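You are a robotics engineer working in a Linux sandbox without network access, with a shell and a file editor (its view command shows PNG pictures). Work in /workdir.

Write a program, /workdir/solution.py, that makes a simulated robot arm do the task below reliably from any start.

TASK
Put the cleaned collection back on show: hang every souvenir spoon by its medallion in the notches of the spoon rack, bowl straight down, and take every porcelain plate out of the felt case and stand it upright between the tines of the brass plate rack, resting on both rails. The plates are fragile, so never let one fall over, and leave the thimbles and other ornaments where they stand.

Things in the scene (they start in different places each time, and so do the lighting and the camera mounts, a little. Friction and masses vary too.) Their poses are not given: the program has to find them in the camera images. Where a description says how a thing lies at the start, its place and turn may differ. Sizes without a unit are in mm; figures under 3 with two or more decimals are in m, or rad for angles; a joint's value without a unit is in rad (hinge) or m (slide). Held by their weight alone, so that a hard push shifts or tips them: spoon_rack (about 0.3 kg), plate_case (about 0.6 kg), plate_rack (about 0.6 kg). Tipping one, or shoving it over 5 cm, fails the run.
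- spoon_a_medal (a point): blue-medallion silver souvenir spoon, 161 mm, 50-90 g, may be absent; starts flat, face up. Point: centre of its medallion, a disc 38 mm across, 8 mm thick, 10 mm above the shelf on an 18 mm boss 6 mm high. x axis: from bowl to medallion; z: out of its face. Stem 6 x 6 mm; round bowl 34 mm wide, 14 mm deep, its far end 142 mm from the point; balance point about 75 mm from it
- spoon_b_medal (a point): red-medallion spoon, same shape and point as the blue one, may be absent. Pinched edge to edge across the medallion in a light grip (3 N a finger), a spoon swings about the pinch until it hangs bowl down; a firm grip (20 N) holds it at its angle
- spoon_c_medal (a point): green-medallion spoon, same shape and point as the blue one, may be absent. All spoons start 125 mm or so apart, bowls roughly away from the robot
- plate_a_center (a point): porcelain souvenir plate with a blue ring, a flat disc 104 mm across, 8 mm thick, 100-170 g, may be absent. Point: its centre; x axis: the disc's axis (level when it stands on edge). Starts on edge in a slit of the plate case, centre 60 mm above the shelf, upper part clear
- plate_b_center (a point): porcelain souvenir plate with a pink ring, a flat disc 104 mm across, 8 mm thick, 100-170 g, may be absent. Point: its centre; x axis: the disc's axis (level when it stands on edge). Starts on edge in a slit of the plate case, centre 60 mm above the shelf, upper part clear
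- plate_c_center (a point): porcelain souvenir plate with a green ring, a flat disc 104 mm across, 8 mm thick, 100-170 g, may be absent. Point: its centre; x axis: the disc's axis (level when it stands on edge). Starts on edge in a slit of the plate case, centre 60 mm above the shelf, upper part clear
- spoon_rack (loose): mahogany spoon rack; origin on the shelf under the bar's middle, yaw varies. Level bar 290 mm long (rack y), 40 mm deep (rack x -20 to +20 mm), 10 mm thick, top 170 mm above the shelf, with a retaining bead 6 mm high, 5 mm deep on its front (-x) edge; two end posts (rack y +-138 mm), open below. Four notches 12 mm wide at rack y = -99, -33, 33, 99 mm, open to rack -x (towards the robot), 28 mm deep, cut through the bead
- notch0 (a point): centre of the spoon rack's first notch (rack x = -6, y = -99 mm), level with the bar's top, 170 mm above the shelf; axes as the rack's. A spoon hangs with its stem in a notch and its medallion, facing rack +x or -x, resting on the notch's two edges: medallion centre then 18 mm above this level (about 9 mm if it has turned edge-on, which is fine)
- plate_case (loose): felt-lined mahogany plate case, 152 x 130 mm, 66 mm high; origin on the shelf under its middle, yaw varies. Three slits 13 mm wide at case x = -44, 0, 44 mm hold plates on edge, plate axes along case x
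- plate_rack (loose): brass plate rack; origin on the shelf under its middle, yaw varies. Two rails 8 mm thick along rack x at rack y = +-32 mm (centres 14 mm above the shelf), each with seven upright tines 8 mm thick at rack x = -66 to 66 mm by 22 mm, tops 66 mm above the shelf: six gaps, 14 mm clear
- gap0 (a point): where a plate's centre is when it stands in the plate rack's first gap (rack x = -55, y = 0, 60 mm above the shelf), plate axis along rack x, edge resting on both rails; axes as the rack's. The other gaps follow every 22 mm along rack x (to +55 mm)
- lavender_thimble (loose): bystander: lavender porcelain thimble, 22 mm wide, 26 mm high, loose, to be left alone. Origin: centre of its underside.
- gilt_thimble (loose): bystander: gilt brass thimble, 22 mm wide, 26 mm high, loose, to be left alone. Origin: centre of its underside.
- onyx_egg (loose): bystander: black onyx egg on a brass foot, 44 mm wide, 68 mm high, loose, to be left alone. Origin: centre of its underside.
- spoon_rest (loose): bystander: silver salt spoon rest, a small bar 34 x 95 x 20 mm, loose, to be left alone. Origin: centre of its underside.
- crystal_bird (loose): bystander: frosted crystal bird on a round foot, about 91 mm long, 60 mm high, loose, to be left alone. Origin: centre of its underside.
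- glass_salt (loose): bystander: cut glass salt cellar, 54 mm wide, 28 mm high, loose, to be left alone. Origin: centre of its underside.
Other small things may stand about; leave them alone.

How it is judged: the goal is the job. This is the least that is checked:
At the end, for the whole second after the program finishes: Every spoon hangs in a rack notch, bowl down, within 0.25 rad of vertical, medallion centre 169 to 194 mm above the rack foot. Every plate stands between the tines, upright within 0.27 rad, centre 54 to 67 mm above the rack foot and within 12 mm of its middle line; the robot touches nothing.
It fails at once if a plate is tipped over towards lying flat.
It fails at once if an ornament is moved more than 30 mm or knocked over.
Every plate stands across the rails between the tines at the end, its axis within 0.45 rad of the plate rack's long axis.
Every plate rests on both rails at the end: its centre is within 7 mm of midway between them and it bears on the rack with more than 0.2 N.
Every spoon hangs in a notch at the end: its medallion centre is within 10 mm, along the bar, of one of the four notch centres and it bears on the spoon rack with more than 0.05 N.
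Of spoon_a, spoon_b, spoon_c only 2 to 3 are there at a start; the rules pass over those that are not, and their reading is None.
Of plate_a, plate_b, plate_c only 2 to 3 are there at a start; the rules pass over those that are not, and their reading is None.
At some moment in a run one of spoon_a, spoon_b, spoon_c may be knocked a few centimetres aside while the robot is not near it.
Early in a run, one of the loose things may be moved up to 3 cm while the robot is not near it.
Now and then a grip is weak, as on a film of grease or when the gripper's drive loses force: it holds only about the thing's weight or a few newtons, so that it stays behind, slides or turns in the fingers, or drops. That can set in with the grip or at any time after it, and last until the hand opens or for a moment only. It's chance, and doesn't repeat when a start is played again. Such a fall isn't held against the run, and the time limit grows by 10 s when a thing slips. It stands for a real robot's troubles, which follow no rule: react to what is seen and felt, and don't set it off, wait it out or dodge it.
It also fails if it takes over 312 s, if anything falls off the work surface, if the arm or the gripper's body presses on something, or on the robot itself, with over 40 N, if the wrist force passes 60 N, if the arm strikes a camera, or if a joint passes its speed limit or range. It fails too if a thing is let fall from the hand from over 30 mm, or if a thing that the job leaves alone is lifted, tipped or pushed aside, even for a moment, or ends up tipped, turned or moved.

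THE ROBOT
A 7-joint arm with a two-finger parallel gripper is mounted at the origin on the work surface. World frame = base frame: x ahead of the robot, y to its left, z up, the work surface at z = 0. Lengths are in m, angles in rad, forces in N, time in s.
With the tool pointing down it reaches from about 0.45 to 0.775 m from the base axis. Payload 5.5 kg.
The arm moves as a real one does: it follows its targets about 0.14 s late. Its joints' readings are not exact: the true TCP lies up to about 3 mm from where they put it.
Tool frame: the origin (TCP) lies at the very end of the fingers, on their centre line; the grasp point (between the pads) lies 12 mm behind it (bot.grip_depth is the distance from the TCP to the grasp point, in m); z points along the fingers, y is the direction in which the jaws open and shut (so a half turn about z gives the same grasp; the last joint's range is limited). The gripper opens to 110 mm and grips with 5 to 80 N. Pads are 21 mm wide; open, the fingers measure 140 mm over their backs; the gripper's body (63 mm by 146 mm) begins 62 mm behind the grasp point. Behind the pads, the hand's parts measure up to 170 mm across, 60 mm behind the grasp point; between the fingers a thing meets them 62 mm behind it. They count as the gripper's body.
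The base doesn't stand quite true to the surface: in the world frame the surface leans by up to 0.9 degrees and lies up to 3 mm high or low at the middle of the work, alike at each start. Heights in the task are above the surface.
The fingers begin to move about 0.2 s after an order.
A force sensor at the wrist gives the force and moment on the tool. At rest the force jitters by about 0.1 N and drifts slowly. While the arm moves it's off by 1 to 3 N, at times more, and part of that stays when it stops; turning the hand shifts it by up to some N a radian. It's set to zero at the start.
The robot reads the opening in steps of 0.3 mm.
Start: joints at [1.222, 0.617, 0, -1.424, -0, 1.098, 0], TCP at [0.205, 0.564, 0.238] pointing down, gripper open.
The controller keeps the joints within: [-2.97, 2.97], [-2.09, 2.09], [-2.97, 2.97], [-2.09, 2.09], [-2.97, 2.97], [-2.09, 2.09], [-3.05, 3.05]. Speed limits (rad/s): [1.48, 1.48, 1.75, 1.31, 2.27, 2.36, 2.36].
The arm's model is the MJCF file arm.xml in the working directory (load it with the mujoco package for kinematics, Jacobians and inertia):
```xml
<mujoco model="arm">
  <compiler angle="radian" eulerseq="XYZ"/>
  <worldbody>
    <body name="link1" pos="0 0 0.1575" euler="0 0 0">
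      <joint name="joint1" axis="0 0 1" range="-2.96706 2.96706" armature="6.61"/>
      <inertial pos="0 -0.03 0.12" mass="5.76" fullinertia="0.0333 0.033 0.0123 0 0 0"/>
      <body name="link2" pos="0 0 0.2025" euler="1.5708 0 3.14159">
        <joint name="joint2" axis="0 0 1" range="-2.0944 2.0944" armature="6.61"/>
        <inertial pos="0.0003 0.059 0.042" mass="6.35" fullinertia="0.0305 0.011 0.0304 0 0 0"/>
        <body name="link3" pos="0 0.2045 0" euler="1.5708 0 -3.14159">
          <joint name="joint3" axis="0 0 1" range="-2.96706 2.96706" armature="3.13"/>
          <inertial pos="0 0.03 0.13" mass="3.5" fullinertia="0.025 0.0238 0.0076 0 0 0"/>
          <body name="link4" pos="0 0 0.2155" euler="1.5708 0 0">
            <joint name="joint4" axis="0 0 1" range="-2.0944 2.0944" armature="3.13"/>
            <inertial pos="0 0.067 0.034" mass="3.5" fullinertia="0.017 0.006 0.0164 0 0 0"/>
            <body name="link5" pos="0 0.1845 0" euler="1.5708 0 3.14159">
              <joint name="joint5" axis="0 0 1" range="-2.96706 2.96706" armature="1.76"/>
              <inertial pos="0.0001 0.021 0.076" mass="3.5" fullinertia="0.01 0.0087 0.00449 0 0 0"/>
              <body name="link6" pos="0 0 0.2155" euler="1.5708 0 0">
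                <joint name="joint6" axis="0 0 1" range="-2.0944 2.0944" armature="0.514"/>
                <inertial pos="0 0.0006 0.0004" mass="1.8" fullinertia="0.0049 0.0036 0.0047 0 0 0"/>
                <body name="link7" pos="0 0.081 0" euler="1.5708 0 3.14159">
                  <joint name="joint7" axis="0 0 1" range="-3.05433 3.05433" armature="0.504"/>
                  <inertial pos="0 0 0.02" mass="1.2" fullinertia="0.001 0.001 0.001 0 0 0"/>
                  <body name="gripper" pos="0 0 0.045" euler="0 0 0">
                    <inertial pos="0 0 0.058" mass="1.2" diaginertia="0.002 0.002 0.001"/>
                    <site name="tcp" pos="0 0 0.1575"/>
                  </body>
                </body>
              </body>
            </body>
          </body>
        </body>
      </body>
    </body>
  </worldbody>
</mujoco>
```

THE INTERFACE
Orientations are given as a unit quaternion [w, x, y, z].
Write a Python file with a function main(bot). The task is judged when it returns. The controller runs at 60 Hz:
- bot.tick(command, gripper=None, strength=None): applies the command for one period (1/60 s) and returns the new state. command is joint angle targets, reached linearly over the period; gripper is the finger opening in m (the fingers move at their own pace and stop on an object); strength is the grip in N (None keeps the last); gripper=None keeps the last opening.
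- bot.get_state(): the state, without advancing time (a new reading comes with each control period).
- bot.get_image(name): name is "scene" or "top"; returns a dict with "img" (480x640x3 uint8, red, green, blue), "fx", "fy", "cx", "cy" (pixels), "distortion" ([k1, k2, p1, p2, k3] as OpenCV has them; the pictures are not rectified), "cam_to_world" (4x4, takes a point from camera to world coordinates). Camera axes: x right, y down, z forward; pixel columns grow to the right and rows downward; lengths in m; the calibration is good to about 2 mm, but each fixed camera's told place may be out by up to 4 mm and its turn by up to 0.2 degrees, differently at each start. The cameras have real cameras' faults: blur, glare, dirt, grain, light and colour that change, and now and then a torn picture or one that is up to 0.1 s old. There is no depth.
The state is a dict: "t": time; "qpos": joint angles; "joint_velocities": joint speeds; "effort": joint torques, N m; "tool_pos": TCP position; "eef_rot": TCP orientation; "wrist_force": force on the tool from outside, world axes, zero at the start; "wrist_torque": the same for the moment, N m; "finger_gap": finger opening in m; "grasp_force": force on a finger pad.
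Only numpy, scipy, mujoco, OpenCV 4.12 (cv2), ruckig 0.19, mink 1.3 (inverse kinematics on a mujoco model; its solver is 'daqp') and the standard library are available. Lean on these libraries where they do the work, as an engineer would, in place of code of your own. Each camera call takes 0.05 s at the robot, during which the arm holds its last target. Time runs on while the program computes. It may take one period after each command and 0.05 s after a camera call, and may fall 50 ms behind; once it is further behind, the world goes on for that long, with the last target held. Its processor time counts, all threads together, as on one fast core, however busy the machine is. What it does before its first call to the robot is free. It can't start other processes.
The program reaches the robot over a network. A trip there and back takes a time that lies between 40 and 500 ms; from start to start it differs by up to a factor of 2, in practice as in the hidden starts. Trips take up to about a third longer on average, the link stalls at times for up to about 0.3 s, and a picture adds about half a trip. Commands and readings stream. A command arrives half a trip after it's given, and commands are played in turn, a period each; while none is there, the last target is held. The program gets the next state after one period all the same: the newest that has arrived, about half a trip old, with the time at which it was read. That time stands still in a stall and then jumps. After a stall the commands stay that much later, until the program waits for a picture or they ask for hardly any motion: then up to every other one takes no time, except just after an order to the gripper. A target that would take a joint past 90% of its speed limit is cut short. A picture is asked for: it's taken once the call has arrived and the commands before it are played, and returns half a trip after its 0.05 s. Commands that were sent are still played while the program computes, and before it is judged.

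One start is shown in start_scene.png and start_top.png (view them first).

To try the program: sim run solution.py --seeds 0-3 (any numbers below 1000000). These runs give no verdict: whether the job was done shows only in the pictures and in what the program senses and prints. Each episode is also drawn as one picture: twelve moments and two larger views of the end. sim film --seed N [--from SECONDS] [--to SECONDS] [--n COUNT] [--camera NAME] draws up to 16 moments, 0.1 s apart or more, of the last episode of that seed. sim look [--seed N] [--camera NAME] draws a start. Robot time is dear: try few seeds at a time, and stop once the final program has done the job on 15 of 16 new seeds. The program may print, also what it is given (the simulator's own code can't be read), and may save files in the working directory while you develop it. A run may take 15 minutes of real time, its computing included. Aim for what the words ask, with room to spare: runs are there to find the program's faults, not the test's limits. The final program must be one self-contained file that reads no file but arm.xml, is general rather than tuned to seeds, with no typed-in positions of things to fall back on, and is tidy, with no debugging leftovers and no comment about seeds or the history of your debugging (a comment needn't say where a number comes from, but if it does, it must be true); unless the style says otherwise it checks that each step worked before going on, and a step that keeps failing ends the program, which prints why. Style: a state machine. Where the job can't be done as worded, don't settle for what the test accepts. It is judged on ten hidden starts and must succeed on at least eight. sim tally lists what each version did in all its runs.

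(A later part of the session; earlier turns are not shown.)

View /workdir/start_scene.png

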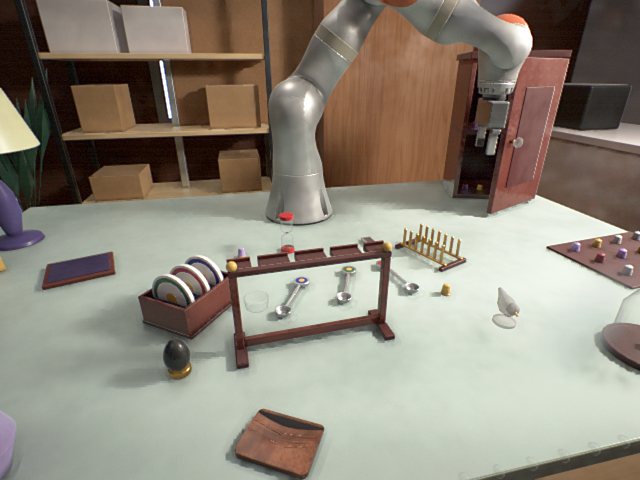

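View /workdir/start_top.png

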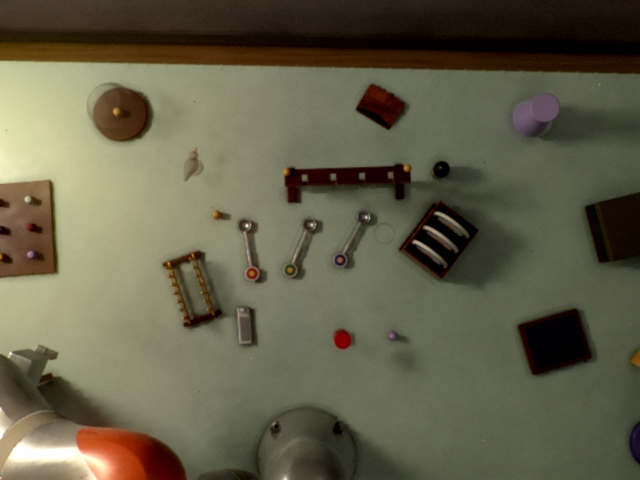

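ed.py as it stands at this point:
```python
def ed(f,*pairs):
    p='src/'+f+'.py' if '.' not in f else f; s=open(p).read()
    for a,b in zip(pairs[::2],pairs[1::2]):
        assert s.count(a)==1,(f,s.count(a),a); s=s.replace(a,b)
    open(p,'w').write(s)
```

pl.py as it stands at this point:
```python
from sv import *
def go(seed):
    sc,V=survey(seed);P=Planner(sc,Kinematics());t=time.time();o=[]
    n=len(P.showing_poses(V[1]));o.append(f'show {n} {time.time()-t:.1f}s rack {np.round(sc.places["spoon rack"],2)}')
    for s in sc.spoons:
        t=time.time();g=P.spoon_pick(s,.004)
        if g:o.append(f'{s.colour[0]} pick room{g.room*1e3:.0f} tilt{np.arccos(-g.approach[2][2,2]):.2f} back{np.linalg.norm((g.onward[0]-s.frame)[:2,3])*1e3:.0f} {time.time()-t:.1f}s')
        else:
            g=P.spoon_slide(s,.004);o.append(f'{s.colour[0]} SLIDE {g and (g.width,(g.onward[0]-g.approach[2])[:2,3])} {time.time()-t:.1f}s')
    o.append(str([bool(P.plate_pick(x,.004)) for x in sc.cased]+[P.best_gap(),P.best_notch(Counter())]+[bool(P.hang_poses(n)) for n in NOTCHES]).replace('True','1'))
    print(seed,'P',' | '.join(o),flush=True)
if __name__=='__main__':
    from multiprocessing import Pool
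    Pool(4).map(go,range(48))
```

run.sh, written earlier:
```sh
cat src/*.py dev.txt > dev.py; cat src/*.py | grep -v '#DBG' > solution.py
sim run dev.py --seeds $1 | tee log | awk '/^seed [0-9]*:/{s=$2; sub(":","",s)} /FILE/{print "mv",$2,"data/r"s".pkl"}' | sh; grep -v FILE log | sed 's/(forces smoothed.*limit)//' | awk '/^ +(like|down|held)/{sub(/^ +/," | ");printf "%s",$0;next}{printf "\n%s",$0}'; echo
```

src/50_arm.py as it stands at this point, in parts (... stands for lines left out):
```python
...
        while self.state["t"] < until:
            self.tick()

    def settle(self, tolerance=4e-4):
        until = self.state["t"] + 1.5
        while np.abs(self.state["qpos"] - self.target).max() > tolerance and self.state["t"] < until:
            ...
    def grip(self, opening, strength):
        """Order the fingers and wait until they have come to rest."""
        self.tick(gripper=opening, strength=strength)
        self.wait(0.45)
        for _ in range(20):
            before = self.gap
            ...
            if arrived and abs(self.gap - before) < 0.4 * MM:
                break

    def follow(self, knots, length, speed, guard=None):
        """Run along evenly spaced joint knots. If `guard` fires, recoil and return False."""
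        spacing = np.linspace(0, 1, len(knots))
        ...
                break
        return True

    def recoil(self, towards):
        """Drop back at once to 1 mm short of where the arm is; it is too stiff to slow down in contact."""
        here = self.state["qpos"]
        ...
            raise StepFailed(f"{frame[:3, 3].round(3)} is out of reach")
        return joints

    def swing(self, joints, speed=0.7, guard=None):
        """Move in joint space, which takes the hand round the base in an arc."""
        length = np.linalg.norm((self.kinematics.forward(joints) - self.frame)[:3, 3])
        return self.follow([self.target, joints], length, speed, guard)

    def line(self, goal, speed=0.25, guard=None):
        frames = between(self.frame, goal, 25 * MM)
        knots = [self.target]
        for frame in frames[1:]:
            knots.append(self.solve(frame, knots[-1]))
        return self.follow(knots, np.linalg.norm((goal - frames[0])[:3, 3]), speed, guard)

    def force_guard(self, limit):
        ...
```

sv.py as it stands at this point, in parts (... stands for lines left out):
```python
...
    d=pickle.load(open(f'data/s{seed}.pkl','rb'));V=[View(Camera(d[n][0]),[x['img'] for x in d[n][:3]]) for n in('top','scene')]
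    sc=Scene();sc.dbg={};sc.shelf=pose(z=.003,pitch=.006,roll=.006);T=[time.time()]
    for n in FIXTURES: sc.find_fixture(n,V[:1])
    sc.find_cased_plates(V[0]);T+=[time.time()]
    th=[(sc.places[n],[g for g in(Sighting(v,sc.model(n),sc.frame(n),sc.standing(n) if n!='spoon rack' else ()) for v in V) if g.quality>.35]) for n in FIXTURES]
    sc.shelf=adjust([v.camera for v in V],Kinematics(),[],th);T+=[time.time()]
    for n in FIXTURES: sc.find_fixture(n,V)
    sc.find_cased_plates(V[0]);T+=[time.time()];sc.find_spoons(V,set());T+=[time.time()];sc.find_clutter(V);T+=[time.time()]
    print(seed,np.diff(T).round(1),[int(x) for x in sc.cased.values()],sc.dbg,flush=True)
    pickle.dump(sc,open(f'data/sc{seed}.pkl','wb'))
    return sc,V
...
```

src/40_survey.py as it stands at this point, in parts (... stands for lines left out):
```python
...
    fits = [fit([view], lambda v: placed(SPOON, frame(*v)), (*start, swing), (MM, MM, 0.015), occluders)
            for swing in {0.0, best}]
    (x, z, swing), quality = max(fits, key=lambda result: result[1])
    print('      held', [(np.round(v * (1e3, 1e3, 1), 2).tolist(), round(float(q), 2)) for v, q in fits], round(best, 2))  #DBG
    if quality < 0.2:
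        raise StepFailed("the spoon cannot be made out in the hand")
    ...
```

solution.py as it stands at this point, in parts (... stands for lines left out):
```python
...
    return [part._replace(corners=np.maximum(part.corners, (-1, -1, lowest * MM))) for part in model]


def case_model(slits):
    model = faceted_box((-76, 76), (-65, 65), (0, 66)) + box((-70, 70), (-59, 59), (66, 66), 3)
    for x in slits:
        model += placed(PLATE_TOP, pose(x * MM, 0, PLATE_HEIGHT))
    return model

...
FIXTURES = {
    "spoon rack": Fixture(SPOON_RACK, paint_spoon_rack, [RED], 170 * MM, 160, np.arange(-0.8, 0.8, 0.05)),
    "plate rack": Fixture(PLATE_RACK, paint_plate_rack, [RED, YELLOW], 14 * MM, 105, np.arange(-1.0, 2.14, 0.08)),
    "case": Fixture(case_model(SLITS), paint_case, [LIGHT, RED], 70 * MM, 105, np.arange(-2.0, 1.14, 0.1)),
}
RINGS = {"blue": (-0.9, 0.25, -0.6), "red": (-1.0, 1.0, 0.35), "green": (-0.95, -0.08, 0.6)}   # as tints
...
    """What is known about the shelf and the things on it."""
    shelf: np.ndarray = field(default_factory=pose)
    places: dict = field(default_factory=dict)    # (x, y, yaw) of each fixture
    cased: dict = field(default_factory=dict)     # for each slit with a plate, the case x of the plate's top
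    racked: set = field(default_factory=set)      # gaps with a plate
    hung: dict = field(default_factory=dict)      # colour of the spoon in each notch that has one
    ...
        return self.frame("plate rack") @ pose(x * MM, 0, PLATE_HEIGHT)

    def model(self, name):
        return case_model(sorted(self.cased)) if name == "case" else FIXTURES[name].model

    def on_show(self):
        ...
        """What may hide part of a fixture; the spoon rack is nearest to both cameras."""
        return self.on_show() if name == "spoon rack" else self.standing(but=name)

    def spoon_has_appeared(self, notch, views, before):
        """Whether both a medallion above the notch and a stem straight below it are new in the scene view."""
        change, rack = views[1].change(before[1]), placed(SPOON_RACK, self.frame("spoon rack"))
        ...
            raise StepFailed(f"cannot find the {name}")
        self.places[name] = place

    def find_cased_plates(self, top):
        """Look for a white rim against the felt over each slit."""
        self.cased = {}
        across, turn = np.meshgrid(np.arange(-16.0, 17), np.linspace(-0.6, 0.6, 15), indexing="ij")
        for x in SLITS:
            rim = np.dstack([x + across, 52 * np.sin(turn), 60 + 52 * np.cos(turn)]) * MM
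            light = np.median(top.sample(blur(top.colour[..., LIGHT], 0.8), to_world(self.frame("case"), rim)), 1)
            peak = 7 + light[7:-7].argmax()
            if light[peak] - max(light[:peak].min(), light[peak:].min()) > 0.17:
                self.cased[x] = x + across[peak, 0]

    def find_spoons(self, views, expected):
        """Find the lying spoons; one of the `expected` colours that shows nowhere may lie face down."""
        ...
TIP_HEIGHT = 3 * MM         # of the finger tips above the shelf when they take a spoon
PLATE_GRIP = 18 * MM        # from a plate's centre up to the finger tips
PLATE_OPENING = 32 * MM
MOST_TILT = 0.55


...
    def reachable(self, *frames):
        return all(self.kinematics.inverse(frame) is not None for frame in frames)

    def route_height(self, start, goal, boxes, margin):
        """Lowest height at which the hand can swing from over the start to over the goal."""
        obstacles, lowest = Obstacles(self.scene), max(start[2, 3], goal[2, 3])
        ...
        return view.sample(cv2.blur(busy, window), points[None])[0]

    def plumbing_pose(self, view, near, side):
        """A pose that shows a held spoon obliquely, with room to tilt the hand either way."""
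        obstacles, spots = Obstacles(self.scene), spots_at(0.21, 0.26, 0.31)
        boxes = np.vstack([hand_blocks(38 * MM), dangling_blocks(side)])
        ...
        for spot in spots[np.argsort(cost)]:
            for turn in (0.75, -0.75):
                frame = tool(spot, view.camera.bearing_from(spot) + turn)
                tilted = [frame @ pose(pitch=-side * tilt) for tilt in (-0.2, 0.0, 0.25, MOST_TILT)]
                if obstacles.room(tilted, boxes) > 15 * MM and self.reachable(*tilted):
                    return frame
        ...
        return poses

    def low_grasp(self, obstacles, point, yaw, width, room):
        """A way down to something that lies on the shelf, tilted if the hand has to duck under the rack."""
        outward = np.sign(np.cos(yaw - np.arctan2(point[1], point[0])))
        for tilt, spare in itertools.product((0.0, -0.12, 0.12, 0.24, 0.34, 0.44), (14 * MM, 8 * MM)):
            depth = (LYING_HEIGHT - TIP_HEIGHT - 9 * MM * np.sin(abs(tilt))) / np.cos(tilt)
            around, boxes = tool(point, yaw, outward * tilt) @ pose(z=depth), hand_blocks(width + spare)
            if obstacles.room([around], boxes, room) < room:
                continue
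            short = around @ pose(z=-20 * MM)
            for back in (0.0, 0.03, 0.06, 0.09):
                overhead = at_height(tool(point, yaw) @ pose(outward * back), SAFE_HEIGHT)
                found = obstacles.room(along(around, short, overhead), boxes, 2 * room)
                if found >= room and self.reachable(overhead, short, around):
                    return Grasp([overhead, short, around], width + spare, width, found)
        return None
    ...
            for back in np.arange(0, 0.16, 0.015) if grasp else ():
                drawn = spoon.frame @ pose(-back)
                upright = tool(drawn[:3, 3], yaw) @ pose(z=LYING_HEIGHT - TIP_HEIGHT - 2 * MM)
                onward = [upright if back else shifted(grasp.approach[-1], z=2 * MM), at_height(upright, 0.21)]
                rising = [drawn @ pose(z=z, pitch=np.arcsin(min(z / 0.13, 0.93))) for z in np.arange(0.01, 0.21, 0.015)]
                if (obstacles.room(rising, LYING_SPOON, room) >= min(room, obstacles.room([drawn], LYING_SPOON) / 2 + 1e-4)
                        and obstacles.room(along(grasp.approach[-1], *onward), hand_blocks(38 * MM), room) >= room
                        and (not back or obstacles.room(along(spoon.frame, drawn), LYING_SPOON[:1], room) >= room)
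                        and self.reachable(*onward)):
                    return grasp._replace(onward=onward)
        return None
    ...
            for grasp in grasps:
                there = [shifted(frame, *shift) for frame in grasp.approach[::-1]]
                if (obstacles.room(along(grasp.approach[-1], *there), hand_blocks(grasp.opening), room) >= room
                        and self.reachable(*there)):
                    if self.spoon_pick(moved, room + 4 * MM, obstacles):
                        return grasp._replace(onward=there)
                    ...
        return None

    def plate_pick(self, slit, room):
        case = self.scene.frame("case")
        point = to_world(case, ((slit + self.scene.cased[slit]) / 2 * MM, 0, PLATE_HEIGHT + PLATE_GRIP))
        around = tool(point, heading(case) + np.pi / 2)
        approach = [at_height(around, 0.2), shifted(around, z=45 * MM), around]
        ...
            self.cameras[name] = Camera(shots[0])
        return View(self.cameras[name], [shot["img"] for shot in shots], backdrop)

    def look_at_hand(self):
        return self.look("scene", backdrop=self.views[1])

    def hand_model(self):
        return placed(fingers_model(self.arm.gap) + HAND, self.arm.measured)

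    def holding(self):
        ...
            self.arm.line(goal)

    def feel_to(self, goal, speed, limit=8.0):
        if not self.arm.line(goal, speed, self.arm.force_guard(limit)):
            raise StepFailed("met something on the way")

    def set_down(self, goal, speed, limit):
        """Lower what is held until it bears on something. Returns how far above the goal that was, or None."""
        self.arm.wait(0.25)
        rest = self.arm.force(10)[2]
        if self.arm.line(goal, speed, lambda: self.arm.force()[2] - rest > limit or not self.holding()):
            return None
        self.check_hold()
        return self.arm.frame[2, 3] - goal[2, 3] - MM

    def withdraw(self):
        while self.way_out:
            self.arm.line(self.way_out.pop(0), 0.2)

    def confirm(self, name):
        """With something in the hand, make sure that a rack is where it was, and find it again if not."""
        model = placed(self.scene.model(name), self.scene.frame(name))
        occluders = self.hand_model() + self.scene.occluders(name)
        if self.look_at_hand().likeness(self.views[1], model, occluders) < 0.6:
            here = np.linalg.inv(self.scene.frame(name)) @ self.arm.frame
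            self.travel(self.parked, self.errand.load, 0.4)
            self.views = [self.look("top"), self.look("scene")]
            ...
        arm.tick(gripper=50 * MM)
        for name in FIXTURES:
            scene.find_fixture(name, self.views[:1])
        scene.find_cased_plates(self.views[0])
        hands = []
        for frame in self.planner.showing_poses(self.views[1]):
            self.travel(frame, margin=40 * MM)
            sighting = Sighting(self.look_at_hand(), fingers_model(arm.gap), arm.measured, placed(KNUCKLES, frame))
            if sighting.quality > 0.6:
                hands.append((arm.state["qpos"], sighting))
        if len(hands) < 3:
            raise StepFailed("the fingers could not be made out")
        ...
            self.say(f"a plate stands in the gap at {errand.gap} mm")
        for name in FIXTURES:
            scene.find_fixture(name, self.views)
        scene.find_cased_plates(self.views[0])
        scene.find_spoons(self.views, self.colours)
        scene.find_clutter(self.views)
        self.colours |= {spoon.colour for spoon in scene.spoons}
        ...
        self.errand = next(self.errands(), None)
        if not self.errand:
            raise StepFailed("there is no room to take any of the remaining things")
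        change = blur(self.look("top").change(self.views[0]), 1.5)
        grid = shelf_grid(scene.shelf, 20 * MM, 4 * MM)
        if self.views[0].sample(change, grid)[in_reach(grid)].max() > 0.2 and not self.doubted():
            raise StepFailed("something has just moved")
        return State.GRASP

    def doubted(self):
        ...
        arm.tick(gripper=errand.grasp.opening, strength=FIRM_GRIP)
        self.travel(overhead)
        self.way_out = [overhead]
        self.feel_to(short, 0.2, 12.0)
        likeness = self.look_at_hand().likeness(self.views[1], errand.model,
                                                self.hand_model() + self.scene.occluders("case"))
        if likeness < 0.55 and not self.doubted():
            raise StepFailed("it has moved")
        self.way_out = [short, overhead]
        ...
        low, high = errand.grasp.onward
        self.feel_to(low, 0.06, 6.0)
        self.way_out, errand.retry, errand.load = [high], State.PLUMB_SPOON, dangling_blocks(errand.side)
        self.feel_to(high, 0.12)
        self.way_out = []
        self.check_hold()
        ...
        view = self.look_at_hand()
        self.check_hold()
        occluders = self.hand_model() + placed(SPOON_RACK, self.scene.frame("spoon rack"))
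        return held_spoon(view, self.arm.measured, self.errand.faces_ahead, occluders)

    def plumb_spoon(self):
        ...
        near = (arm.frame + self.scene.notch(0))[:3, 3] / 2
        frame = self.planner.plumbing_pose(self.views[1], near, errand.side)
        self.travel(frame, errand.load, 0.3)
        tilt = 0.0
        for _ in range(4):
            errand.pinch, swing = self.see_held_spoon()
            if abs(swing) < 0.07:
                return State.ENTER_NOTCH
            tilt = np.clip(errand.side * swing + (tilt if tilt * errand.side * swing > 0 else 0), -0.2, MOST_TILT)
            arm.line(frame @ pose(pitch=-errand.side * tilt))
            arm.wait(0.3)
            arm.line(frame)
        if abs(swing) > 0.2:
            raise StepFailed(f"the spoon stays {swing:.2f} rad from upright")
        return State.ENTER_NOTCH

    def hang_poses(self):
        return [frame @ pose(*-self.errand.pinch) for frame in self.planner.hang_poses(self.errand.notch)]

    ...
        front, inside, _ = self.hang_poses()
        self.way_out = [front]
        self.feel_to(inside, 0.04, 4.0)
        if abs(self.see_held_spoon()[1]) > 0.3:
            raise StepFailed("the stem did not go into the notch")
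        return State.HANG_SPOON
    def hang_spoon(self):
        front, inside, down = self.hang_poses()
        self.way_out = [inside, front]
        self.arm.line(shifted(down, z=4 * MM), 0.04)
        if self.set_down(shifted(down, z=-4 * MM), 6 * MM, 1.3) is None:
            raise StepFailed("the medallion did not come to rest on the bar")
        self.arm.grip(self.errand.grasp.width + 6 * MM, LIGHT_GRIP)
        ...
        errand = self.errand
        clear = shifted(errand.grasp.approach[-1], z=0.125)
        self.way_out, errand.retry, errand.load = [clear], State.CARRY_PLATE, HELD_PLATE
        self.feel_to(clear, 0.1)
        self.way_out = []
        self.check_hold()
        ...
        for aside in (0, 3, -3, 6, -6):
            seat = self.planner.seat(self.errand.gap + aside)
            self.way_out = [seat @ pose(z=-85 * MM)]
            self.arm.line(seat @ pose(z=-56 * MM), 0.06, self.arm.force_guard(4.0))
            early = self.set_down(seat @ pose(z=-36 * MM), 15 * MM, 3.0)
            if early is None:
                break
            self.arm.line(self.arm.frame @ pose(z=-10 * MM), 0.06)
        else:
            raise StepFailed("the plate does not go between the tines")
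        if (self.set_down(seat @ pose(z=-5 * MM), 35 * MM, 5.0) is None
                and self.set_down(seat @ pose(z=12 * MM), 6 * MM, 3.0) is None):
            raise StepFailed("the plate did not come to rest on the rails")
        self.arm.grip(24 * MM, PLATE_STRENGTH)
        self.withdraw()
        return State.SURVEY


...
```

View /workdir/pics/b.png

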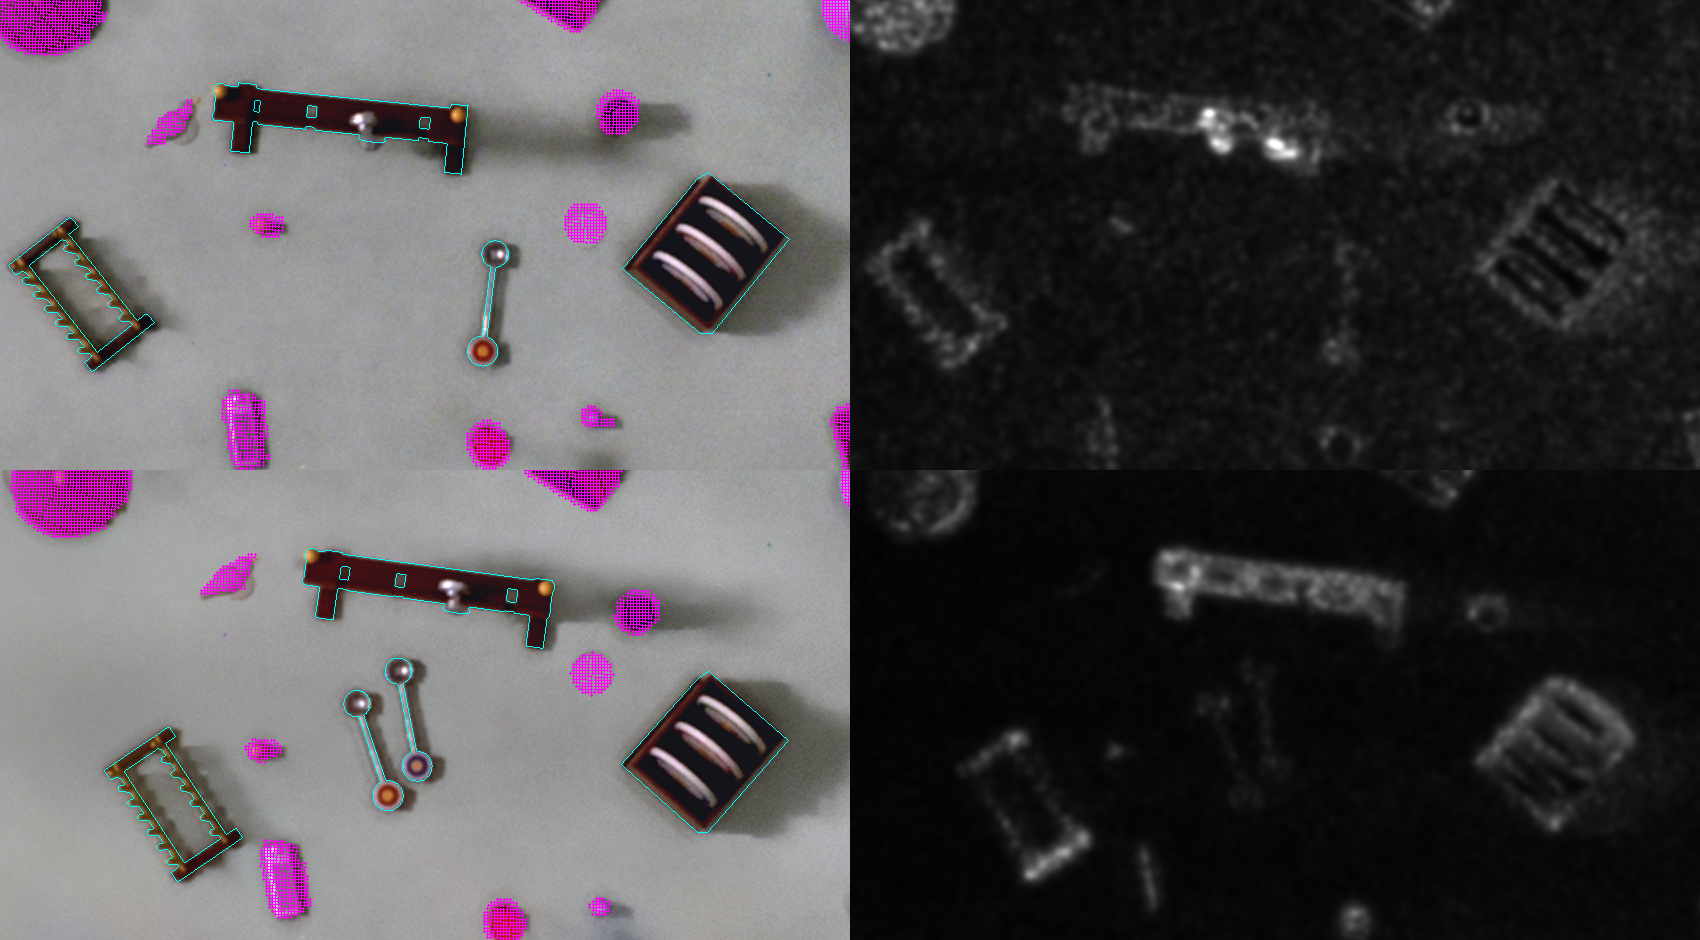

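```bash
cd /workdir; export OMP_NUM_THREADS=1 OPENBLAS_NUM_THREADS=1; python - <<'E'
from ed import ed
s=open('src/50_arm.py').read()
a=s.index("    def follow");b=s.index("    def recoil")
s=s[:a]+'''    def follow(self, knots, length, speed, guard=None, tolerance=4e-3):
        """Run along evenly spaced joint knots. If `guard` fires, recoil and return False."""
        spacing = np.linspace(0, 1, len(knots))
        path, length = CubicSpline(spacing, knots), max(length, MM)
        joint_rate = 1 / max((np.abs(path(spacing, 1)) / self.JOINT_SPEED).max(), 1e-3)
        acceleration = min(3.5 * joint_rate, max(3 * speed, 0.6) / length)
        request, timing = ruckig.InputParameter(1), ruckig.Trajectory(1)
        request.current_position, request.target_position = [0.0], [1.0]
        request.max_velocity = [min(joint_rate, speed / length)]
        request.max_acceleration, request.max_jerk = [acceleration], [10 * acceleration]
        ruckig.Ruckig(1).calculate(request, timing)
        for t in np.arange(self.PERIOD, timing.duration + 2.0, self.PERIOD):
            self.target = path(timing.at_time(min(t, timing.duration))[0][0])
            self.tick()
            if guard and guard():
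                self.recoil(knots[0])
                return False
            if t > timing.duration and np.abs(self.state["qpos"] - self.target).max() < tolerance:
                break
        return True

'''+s[b:]
open('src/50_arm.py','w').write(s)
ed('50_arm','speed=0.7, guard=None):','speed):','length, speed, guard)\n','length, speed, tolerance=0.012)\n',
'speed=0.25, guard=None):','speed=0.3, guard=None, tolerance=8e-3):','[:3, 3]), speed, guard)','[:3, 3]), speed, guard, tolerance)',
'self.wait(0.45)','self.wait(0.4)','tolerance=4e-4','tolerance=8e-4')
ed('70_job','self.arm.force_guard(limit)):','self.arm.force_guard(limit), tolerance=0.04 * speed + 6e-4):',
'''        self.arm.wait(0.25)
        rest = self.arm.force(10)[2]
        if self.arm.line(goal, speed, lambda: self.arm.force()[2] - rest > limit or not self.holding()):
            return None
        self.check_hold()
        return self.arm.frame[2, 3] - goal[2, 3] - MM
''','''        rest = self.arm.force(10)[2]
        arrived = self.arm.line(goal, speed, lambda: self.arm.force()[2] - rest > limit or not self.holding(), 1.5e-3)
        self.check_hold()
        return not arrived
''','"""Lower what is held until it bears on something. Returns how far above the goal that was, or None."""','"""Lower what is held; returns whether it came to bear on something before the goal."""',
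'self.way_out.pop(0), 0.2)','self.way_out.pop(0), 0.25)',
'''    def look_at_hand(self):
        return self.look("scene", backdrop=self.views[1])
''','''    def look_at_hand(self, count=3):
        return self.look("scene", count, self.views[1])

    def still_there(self, model, occluders):
        """Whether a thing looks as it did in the survey. One picture may be faulty, so doubt calls for three."""
        return any(self.look_at_hand(count).likeness(self.views[1], model, self.hand_model() + occluders) > 0.65
                   for count in (1, 3))
''','''        occluders = self.hand_model() + self.scene.occluders(name)
        if self.look_at_hand().likeness(self.views[1], model, occluders) < 0.6:
''','''        if not self.still_there(model, self.scene.occluders(name)):
            self.say(f"the {name} has moved")
''','''        likeness = self.look_at_hand().likeness(self.views[1], errand.model,
                                                self.hand_model() + self.scene.occluders("case"))
        if likeness < 0.55 and''','''        if not self.still_there(errand.model, self.scene.occluders("case")) and''',
'''            sighting = Sighting(self.look_at_hand(), fingers_model(arm.gap), arm.measured,''','''            sighting = Sighting(self.look_at_hand(), fingers_model(arm.gap), arm.frame,''','arm.state["qpos"], sighting','arm.target, sighting',
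'HAND, self.arm.measured','HAND, self.arm.frame','view, self.arm.measured','view, self.arm.frame',
'''        change = blur(self.look("top").change(self.views[0]), 1.5)
        grid = shelf_grid(scene.shelf, 20 * MM, 4 * MM)
        self.scene.dbg['chg'] = round(float(self.views[0].sample(change, grid)[in_reach(grid)].max()), 2)  #DBG
        if self.views[0].sample(change, grid)[in_reach(grid)].max() > 0.2 and not self.doubted():
''','''        near = self.errand.grasp.approach[-1][:3, 3]
        if not self.doubted() and all(scene.has_changed(self.look("top", n), self.views[0], near) for n in (1, 3)):
''','''        tilt = 0.0
        for _ in range(4):
            errand.pinch, swing = self.see_held_spoon()
            if abs(swing) < 0.07:
                return State.ENTER_NOTCH
            tilt = np.clip(errand.side * swing + (tilt if tilt * errand.side * swing > 0 else 0), -0.2, MOST_TILT)
            arm.line(frame @ pose(pitch=-errand.side * tilt))
            arm.wait(0.3)
            arm.line(frame)
        if abs(swing) > 0.2:
''','''        errand.pinch, swing = self.see_held_spoon()
        tilt = 0.08
        for accepted in (0.1, 0.15):
            if errand.side * swing < accepted or tilt >= MOST_TILT:
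                break
            tilt = min(tilt + errand.side * swing, MOST_TILT)
            arm.line(frame @ pose(pitch=-errand.side * tilt))
            arm.wait(0.2)
            arm.line(frame)
            errand.pinch, swing = self.see_held_spoon()
        if abs(swing) > 0.3:
''','[1]) > 0.3:','[1]) > 0.38:','6 * MM, 1.3) is None:','6 * MM, 1.3):','if self.set_down(shifted(down','if not self.set_down(shifted(down',
'self.arm.line(shifted(down, z=4 * MM), 0.04)','self.arm.line(shifted(down, z=3 * MM), 0.04, tolerance=1e-3)','z=-4 * MM), 6','z=-5 * MM), 6',
'self.feel_to(high, 0.12)','self.feel_to(high, 0.15)','self.feel_to(short, 0.2,','self.feel_to(short, 0.25,','self.feel_to(clear, 0.1)','self.feel_to(clear, 0.13)',
'''            self.arm.line(seat @ pose(z=-56 * MM), 0.06, self.arm.force_guard(4.0))
            early = self.set_down(seat @ pose(z=-36 * MM), 15 * MM, 3.0)
            if early is None:
                break
            self.arm.line(self.arm.frame @ pose(z=-10 * MM), 0.06)
''','''            if not (self.set_down(seat @ pose(z=-55 * MM), 0.06, 5.0)
                    or self.set_down(seat @ pose(z=-38 * MM), 0.02, 3.0)):
                break
            self.arm.line(self.arm.frame @ pose(z=-15 * MM), 0.06)
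''','''        if (self.set_down(seat @ pose(z=-5 * MM), 35 * MM, 5.0) is None
                and self.set_down(seat @ pose(z=12 * MM), 6 * MM, 3.0) is None):''','''        if not (self.set_down(seat @ pose(z=-4 * MM), 0.04, 5.0) or self.set_down(seat @ pose(z=15 * MM), 6 * MM, 3.0)):''',
'''24 * MM, PLATE_STRENGTH)
''','''24 * MM, PLATE_STRENGTH)
        self.way_out = [at_height(seat, SAFE_HEIGHT)]
''','''        scene.find_cased_plates(self.views[0])
        scene.find_spoons(self.views, self.colours)
''','''        scene.find_cased_plates(self.views)
        scene.find_spoons(self.views, self.colours)
''','find_cased_plates(self.views[0])','find_cased_plates(self.views[:1])')
ed('10_models','def case_model(slits):','def case_model(plates):\n    """The case, with a plate at each (x, y)."""','''    for x in slits:
        model += placed(PLATE_TOP, pose(x * MM, 0,''','''    for x, y in plates:
        model += placed(PLATE_TOP, pose(x * MM, y * MM,''')
ed('40_survey','case_model(SLITS), paint_case, [LIGHT, RED], 70 * MM, 105, ','case_model((x, 0) for x in SLITS), paint_case, [LIGHT, RED], 70 * MM, 105,\n                    ','case_model(sorted(self.cased))','case_model(self.cased.values())',"the case x of the plate's top","the plate's case (x, y) in mm",
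'''    def find_cased_plates(self, top):
        """Look for a white rim against the felt over each slit."""
        self.cased = {}
''','''    def find_cased_plates(self, views):
        """Look for a white rim against the felt over each slit, then for how far each plate has rolled."""
        top, rims = views[0], {}
''','''                self.cased[x] = x + across[peak, 0]
''','''                rims[x] = x + across[peak, 0]
        rolled = np.zeros(len(rims))
        if rims:
            rolled, _ = fit(views, lambda ys: placed(case_model(zip(rims.values(), ys)), self.frame("case")),
                            rolled, rolled + 1.2, self.occluders("case"), rounds=5)
        self.cased = dict(zip(rims, zip(rims.values(), rolled.clip(-8, 8))))
''','''    def spoon_has_appeared''','''    def has_changed(self, top, earlier, near):
        """Whether a fixture, or anything close to the point `near`, has moved between two top views."""
        grid = shelf_grid(self.shelf, 20 * MM, 4 * MM)
        change = top.sample(blur(top.change(earlier) * ~top.camera.mask(self.standing(), 6), 1.5), grid)
        return (change[np.linalg.norm(grid - near, axis=2) < 0.12].max() > 0.17
                or any(top.likeness(earlier, placed(self.model(name), self.frame(name)), self.on_show()) < 0.65
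                       for name in self.places))

    def spoon_has_appeared''')
ed('60_plan','(slit + self.scene.cased[slit]) / 2 * MM, 0,','(slit + x) / 2 * MM, y * MM,','        case = self.scene.frame("case")\n','        case, (x, y) = self.scene.frame("case"), self.scene.cased[slit]\n',
'''    def route_height''','''    def passable(self, *waypoints):
        return self.reachable(*along(*waypoints)[::2], *waypoints)

    def route_height''','(0.0, -0.12, 0.12, 0.24,','(0.0, -0.12, 0.12, -0.24, 0.24,','tool(point, yaw) @ pose(outward * back), SAFE','tool(point, yaw, outward * min(tilt, 0)) @ pose(outward * back), SAFE',
'self.reachable(overhead, short, around)','self.passable(around, short, overhead)','self.reachable(*onward)','self.passable(*onward)','self.reachable(*there)','self.passable(*there)',
'room) < room:\n','room) < room or not self.reachable(around):\n',
'''                onward = [upright if back else shifted(grasp.approach[-1], z=2 * MM), at_height(upright, 0.21)]
''','''                high = at_height(upright, 0.21)
                high[:3, :3] = grasp.approach[0][:3, :3]
                onward = [upright if back else shifted(grasp.approach[-1], z=2 * MM), high]
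''','MOST_TILT = 0.55','MOST_TILT = 0.7','(-0.2, 0.0, 0.25, MOST_TILT)','np.linspace(0, MOST_TILT, 4)','tilt the hand either way','tilt the hand','if the hand has to duck under the rack','if the rack or the base is close')
ed('dev.txt',"if r is not None: print('      down at %.1f peak %.1f'%(r*1e3,","if r: print('      down at %.1f peak %.1f'%((s.arm.frame-a[0])[2,3]*1e3-1,","[int(x) for x in s.scene.cased.values()]","np.int32(np.round(list(s.scene.cased.values()))).tolist()")
ed('sv.py',"sc.find_cased_plates(V[0]);T+=[time.time()]\n","sc.find_cased_plates(V[:1]);T+=[time.time()]\n","sc.find_cased_plates(V[0])","sc.find_cased_plates(V)","[],th);","[],th)[0];","[int(x) for x in sc.cased.values()]","np.int32(np.round(list(sc.cased.values()))).tolist()")
ed('40_survey',"[(np.round(v * (1e3, 1e3, 1), 2).tolist(), round(float(q), 2)) for v, q in fits], round(best, 2))","'%.1f %.1f sw%.2f q%.2f' % (x * 1e3, z * 1e3, swing, quality))")
E
python pl.py | sort -n | grep ' P ' | grep -E "SLIDE|False|None"| sed 's/ pick room8 tilt0.00 back0 0..s//g;s/ P show.*rack//'; sh run.sh 1,2,5,23
```

```text
1 [ 0.54 -0.05 -0.08] | b pick room7 tilt0.12 back45 0.0s | r SLIDE (0.006, array([ 0.08, -0.  ])) 1.2s | g pick room4 tilt0.00 back0 0.0s | [1, 1, 1, 55, 33, 1, 1, 1, 1]
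5 [ 0.71  0.1  -0.06] | b SLIDE (0.006, array([ 0.025, -0.   ])) 0.2s | r SLIDE (0.006, array([-0.05, -0.  ])) 0.6s | g pick room5 tilt0.00 back0 0.0s | [1, 1, 1, 55, -33, 1, 1, 1, 1]
7 [ 0.71  0.13 -0.01] | g SLIDE (0.006, array([0.022, 0.012])) 0.3s | r | [1, 1, 1, 55, -33, 1, 1, 1, 1]
14 [ 0.69 -0.01 -0.14] | r | g | b SLIDE (0.038, array([ 0.025, -0.   ])) 0.3s | [1, 1, 1, 55, -33, 1, 1, 1, 1]
15 [ 0.71  0.03 -0.13] | g | r SLIDE (0.006, array([ 0.025, -0.   ])) 0.2s | [1, 1, 1, 55, -33, 1, 1, 1, 1]
16 [ 0.59  0.11 -0.04] | r pick room6 tilt0.12 back1 0.0s | b SLIDE (0.006, array([0.022, 0.012])) 0.2s | g | [1, 1, 1, 55, -33, 1, 1, 1, 1]
23 [ 0.58  0.14 -0.11] | r | b SLIDE (0.006, array([0.022, 0.012])) 0.2s | g pick room5 tilt0.12 back1 0.0s | [1, 1, 1, 55, -33, 1, 1, 1, 1]
30 [0.69 0.03 0.04] | g | r SLIDE (0.006, array([ 0.025, -0.   ])) 0.2s | b | [1, 1, 1, 55, -33, 1, 1, 1, 1]
36 [ 0.7  -0.11 -0.03] | r SLIDE (0.006, array([-0.022,  0.012])) 0.3s | b | g | [1, 1, 1, 55, 33, 1, 1, 1, 1]
38 [ 0.64  0.1  -0.1 ] | b pick room5 tilt0.24 back1 0.0s | g SLIDE (0.006, array([-0.012, -0.022])) 0.6s | [1, 1, 1, 55, -33, 1, 1, 1, 1]
43 [ 0.57 -0.01  0.04] | r pick room8 tilt0.24 back45 0.0s | b SLIDE None 0.7s | [1, 1, 1, 55, 33, 1, 1, 1, 1]

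seed 1: stopped at 269.31 s: the program stopped with an error, or used up its computing time (269.31 s, 26.26 s of it while the program computed)
  peaks : {'wrist_N': 15.4, 'joint_speed': 0.7}
  printed:
    Traceback (most recent call last):
      File "/workdir/dev.py", line 1545, in main
        finally:pickle.dump((j.rec,np.array(LOG)),open(fn,'wb'))
                ~~~~~~~~~~~^^^^^^^^^^^^^^^^^^^^^^^^^^^^^^^^^^^^^
    OSError: [Errno 27] File too large
       shelf [-4.29  3.92  2.32] [-0.5  -0.02 -0.72  0.37 -0.3  -0.23  0.  ] | like 0.98 | like 0.99 | like 0.99
       24 {'red': 0.95, 'blue': 0.93, 'green': 0.92} [[-45, -2], [-2, 1], [42, 2]] [544.6 -53.7 -76.2 537.4 405.8 567. ] ('blue', 'RAISE_SPOON') | like 0.99 | held 2.4 -4.6 sw0.42 q0.71 | held 3.2 -4.6 sw-0.04 q0.82 | like 0.01 | like 0.01
     49.2 s  the spoon rack has moved | held 3.3 -4.3 sw-0.04 q0.72 | down at 4.6 peak 8.8
     67.1 s  the blue spoon hangs in the notch at 33 mm | like 0.99 | like 0.99 | like 0.99
       67 {'app': [0.204, 0.109], 'red': 0.94, 'green': 0.92} [[-45, -1], [-2, 1], [42, 2]] [554.  -53.8 300.6 537.4 405.8 568.1] ('green', 'SLIDE_SPOON') | like 0.89
     80.4 s  slid the green spoon into the open | like 0.99 | like 0.99 | like 0.99
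       82 {'red': 0.94, 'green': 0.93} [[-45, -1], [-2, 1], [42, 2]] [554.1 -53.8 301.3 537.4 405.8 566.5] ('green', 'RAISE_SPOON') | like 0.98 | held 1.9 -6.4 sw0.40 q0.73 | held 3.3 -6.1 sw-0.02 q0.79 | like 0.99 | held 2.8 -6.4 sw-0.00 q0.71 | down at 4.0 peak 8.5
    110.2 s  the green spoon hangs in the notch at -33 mm | like 0.98 | like 0.99 | like 0.99
       110 {'app': [0.211, 0.095], 'red': 0.92} [[-45, -1], [-2, 2], [42, 2]] [553.9 -54.  302.4 537.4 405.8 566.5] ('red', 'SLIDE_SPOON') | like 0.99
    126.0 s  slid the red spoon into the open | like 0.98 | like 0.99 | like 0.99
       128 {'red': 0.91} [[-45, -1], [-2, 2], [42, 2]] [532.7 -51.4 181.6 537.4 405.8 567.9] ('red', 'SLIDE_SPOON') | like 0.99
    145.6 s  slid the red spoon into the open | like 0.98 | like 0.99 | like 0.99
       148 {'red': 0.9} [[-45, -1], [-2, 2], [42, 2]] [534.8 -99.8 106.  537.4 405.8 566.8] ('red', 'RAISE_SPOON') | like 0.99 | held 2.9 -2.7 sw0.15 q0.77 | held 2.9 -2.6 sw0.14 q0.77 | like 0.49 | like 0.49
    176.2 s  the spoon rack has moved
    186.7 s  ENTER_NOTCH failed: the thing is not in the hand (opening 0.6 mm) | like 0.99 | like 0.99 | like 0.99
       190 {'app': [0.004, 0.003], 'red': 0.48, 'down': 0.61} [[-45, -1], [-2, 2], [42, 2]] [ 527.  -100.   122.1  537.4  405.8  566.8] (-44, 'DRAW_PLATE') | like 1.00 | like 0.98 | down at 17.7 peak 9.6
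    213.5 s  a plate stands in the gap at 55 mm | like 0.99 | like 0.99 | like 0.99
       214 {'app': [0.467, 0.161], 'red': 0.49, 'down': 0.61} [[-2, 1], [42, 2]] [ 527.  -100.   122.5  537.   406.3  572.7] (0, 'DRAW_PLATE') | like 1.00 | like 0.99 | down at 17.6 peak 18.1
    236.2 s  a plate stands in the gap at -55 mm | like 0.99 | like 0.99 | like 0.99
       236 {'app': [0.337, 0.157], 'red': 0.46, 'down': 0.61} [[43, 2]] [ 526.9 -100.   122.3  536.7  406.3  571.3] (44, 'DRAW_PLATE') | like 0.99 | like 0.99 | down at 18.0 peak 6.7
    259.0 s  a plate stands in the gap at 11 mm
    259.0 s  CHOOSE failed: there is no room to take any of the remaining things
    262.1 s  CHOOSE failed: there is no room to take any of the remaining things
    265.1 s  CHOOSE failed: there is no room to take any of the remaining things
    268.1 s  CHOOSE failed: there is no room to take any of the remaining things
    268.1 s  giving up, because CHOOSE keeps failing
seed 2: ran (163.83 s, 11.24 s of it while the program computed)
  peaks : {'wrist_N': 19.62, 'joint_speed': 0.7}
  printed:
       shelf [-1.59  6.65  0.56] [-0.95 -0.53 -0.5   0.8  -0.33 -0.3  -0.  ] | like 0.98 | like 0.99 | like 0.99
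       27 {'green': 0.95, 'red': 0.93, 'blue': 0.39} [[-45, -1], [0, 0], [45, 1]] [687.1 103.3 -80.8 478.8 439.9 696. ] ('green', 'RAISE_SPOON') | like 0.98 | held 2.0 -6.4 sw0.17 q0.73 | held 2.1 -6.4 sw0.17 q0.70 | held 2.1 -6.6 sw-0.04 q0.69 | like 1.00 | held 1.2 -7.0 sw-0.04 q0.88 | down at 4.3 peak 9.9
     61.2 s  the green spoon hangs in the notch at -33 mm | like 0.96 | like 0.98 | like 0.98
       61 {'app': [0.242, 0.172], 'red': 0.92, 'blue': 0.38} [[-45, 0], [0, 1], [44, 0]] [687.2 103.3 -81.2 478.7 439.9 695.8] ('red', 'RAISE_SPOON') | like 0.97 | held 1.7 -5.3 sw0.28 q0.59 | held 2.2 -5.5 sw-0.02 q0.65 | like 0.99 | held 2.0 -5.4 sw-0.02 q0.90 | down at 4.2 peak 10.0
     90.0 s  the red spoon hangs in the notch at 33 mm | like 0.96 | like 0.98 | like 0.98
       90 {'app': [0.364, 0.197], 'blue': 0.39} [[-45, 0], [0, 1], [44, 0]] [687.1 103.3 -81.1 478.8 439.9 695.9] (-44, 'DRAW_PLATE') | like 1.00 | like 1.00 | down at 16.1 peak 14.1
    113.4 s  a plate stands in the gap at 55 mm | like 0.97 | like 0.98 | like 0.98
       113 {'app': [0.534, 0.105], 'blue': 0.34} [[-1, 0], [44, 1]] [687.1 103.4 -81.9 478.5 440.1 698.1] (0, 'DRAW_PLATE') | like 1.00 | like 1.00 | down at 16.4 peak 21.7
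    135.5 s  a plate stands in the gap at -55 mm | like 0.97 | like 0.97 | like 0.97
       136 {'app': [0.371, 0.126], 'blue': 0.38} [[44, 1]] [687.2 103.4 -82.3 478.6 439.9 698.2] (44, 'DRAW_PLATE') | like 0.99 | like 1.00 | down at 16.4 peak 17.5
    159.8 s  a plate stands in the gap at 11 mm
       160 {'app': [0.457, 0.123], 'blue': 0.35} [] [687.1 103.3 -81.8 479.3 440.7 694. ] None
    159.8 s  done: 2 spoons hang and 3 plates stand
seed 5: ran (102.27 s, 5.67 s of it while the program computed)
  peaks : {'wrist_N': 7.37, 'joint_speed': 0.7}
  printed:
       shelf [ 1.38  2.09 -1.11] [-0.2  -0.43 -0.7   0.86 -0.07 -0.49  0.  ] | like 0.99 | like 0.99 | like 0.99
       25 {'red': 0.95, 'blue': 0.94, 'green': 0.89} [[-44, -1], [-1, -1], [44, -1]] [708.  104.7 -59.7 509.7 345.  479.8] ('green', 'RAISE_SPOON') | like 0.90 | held 6.1 -6.6 sw0.21 q0.77 | held 6.0 -6.7 sw0.21 q0.76 | held 7.8 -3.0 sw-0.13 q0.79 | like 0.76 | held 3.5 -8.7 sw-0.01 q0.68
     57.4 s  HANG_SPOON failed: the medallion did not come to rest on the bar | held 7.9 -3.3 sw-0.13 q0.78 | like 0.76 | held 3.3 -9.0 sw-0.05 q0.60
     71.9 s  HANG_SPOON failed: the medallion did not come to rest on the bar | held 7.9 -2.6 sw-0.13 q0.78 | like 0.76 | held 3.7 -8.6 sw-0.01 q0.66
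     86.3 s  HANG_SPOON failed: the medallion did not come to rest on the bar | held 8.2 -3.2 sw-0.12 q0.78 | like 0.76 | held 3.5 -8.8 sw-0.05 q0.59
    100.8 s  HANG_SPOON failed: the medallion did not come to rest on the bar
    100.8 s  giving up, because HANG_SPOON keeps failing
seed 23: ran (214.23 s, 16.81 s of it while the program computed)
  peaks : {'wrist_N': 22.55, 'joint_speed': 0.7}
  printed:
       shelf [0.28 5.97 0.57] [-0.92 -0.42 -0.51  0.37 -0.3  -0.12 -0.  ] | like 0.98 | like 0.99 | like 0.99
       27 {'red': 0.94, 'green': 0.9, 'blue': 0.89} [[-45, -3], [0, -2], [42, -3]] [ 577.2  135.2 -111.9  572.   339.1  544. ] ('red', 'RAISE_SPOON') | like 0.90 | held 2.3 -5.3 sw0.54 q0.45 | held 3.1 -5.8 sw-0.01 q0.68 | like 0.97 | held 2.0 -6.0 sw0.01 q0.75 | down at 3.8 peak 10.6
     59.2 s  the red spoon hangs in the notch at -33 mm | like 0.98 | like 0.99 | like 0.99
       59 {'app': [0.292, 0.213], 'green': 0.92, 'blue': 0.89} [[-46, -3], [-1, -2], [41, -3]] [ 577.2  135.2 -111.6  572.   339.   544.2] ('green', 'RAISE_SPOON') | like 0.89 | held 0.7 -7.5 sw0.12 q0.42 | held 3.3 -3.3 sw0.57 q0.70 | held 0.5 -7.6 sw-0.04 q0.63 | like 0.97 | held -0.3 -6.0 sw-0.01 q0.66 | down at 7.0 peak 9.8
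     95.1 s  the green spoon hangs in the notch at 33 mm | like 0.98 | like 0.99 | like 0.99
       95 {'app': [0.272, 0.204], 'blue': 0.89} [[-47, -4], [-2, -3], [40, -4]] [ 577.2  135.4 -111.8  572.   339.   544.1] ('blue', 'SLIDE_SPOON') | like 0.82
    109.4 s  slid the blue spoon into the open | like 0.98 | like 0.99 | like 0.99
       112 {'blue': 0.91} [[-48, -5], [-3, -4], [40, -3]] [ 577.3  135.4 -111.8  572.   339.1  544.1] ('blue', 'RAISE_SPOON') | like 0.93 | held 3.1 -4.8 sw0.37 q0.73 | held 3.2 -5.1 sw0.05 q0.77 | like 0.99 | held -4.1 -7.9 sw0.03 q0.83 | down at 3.7 peak 9.2
    142.5 s  the blue spoon hangs in the notch at -99 mm | like 0.99 | like 0.99 | like 0.99
       143 {'app': [0.288, 0.194]} [[-48, -4], [-3, -3], [39, -4]] [ 577.4  135.3 -111.   572.   339.   544.1] (-44, 'DRAW_PLATE') | like 0.99 | like 1.00 | down at 15.2 peak 23.1
    164.7 s  a plate stands in the gap at 55 mm | like 0.98 | like 0.99 | like 0.99
       165 {'app': [0.587, 0.177]} [[-4, -3], [39, -3]] [ 577.3  135.3 -112.   571.8  339.3  547.1] (0, 'DRAW_PLATE') | like 0.99 | like 0.99 | down at 15.9 peak 21.9
    188.5 s  a plate stands in the gap at -55 mm | like 0.99 | like 0.99 | like 0.98
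       189 {'app': [0.328, 0.134]} [[40, -1]] [ 574.1   92.9 -102.7  571.5  339.6  545.9] (44, 'DRAW_PLATE') | like 0.99 | like 0.99 | down at 16.0 peak 17.7
    210.8 s  a plate stands in the gap at 11 mm
       211 {'app': [0.387, 0.203]} [] [573.9  87.8 -40.2 572.1 341.1 535. ] None
    210.8 s  done: 3 spoons hang and 3 plates stand
seed 1 drawn, picture: /workdir/pics/film_63_1.png
seed 2 drawn, picture: /workdir/pics/film_63_2.png
seed 5 drawn, picture: /workdir/pics/film_63_5.png
seed 23 drawn, picture: /workdir/pics/film_63_23.png
4 run
```

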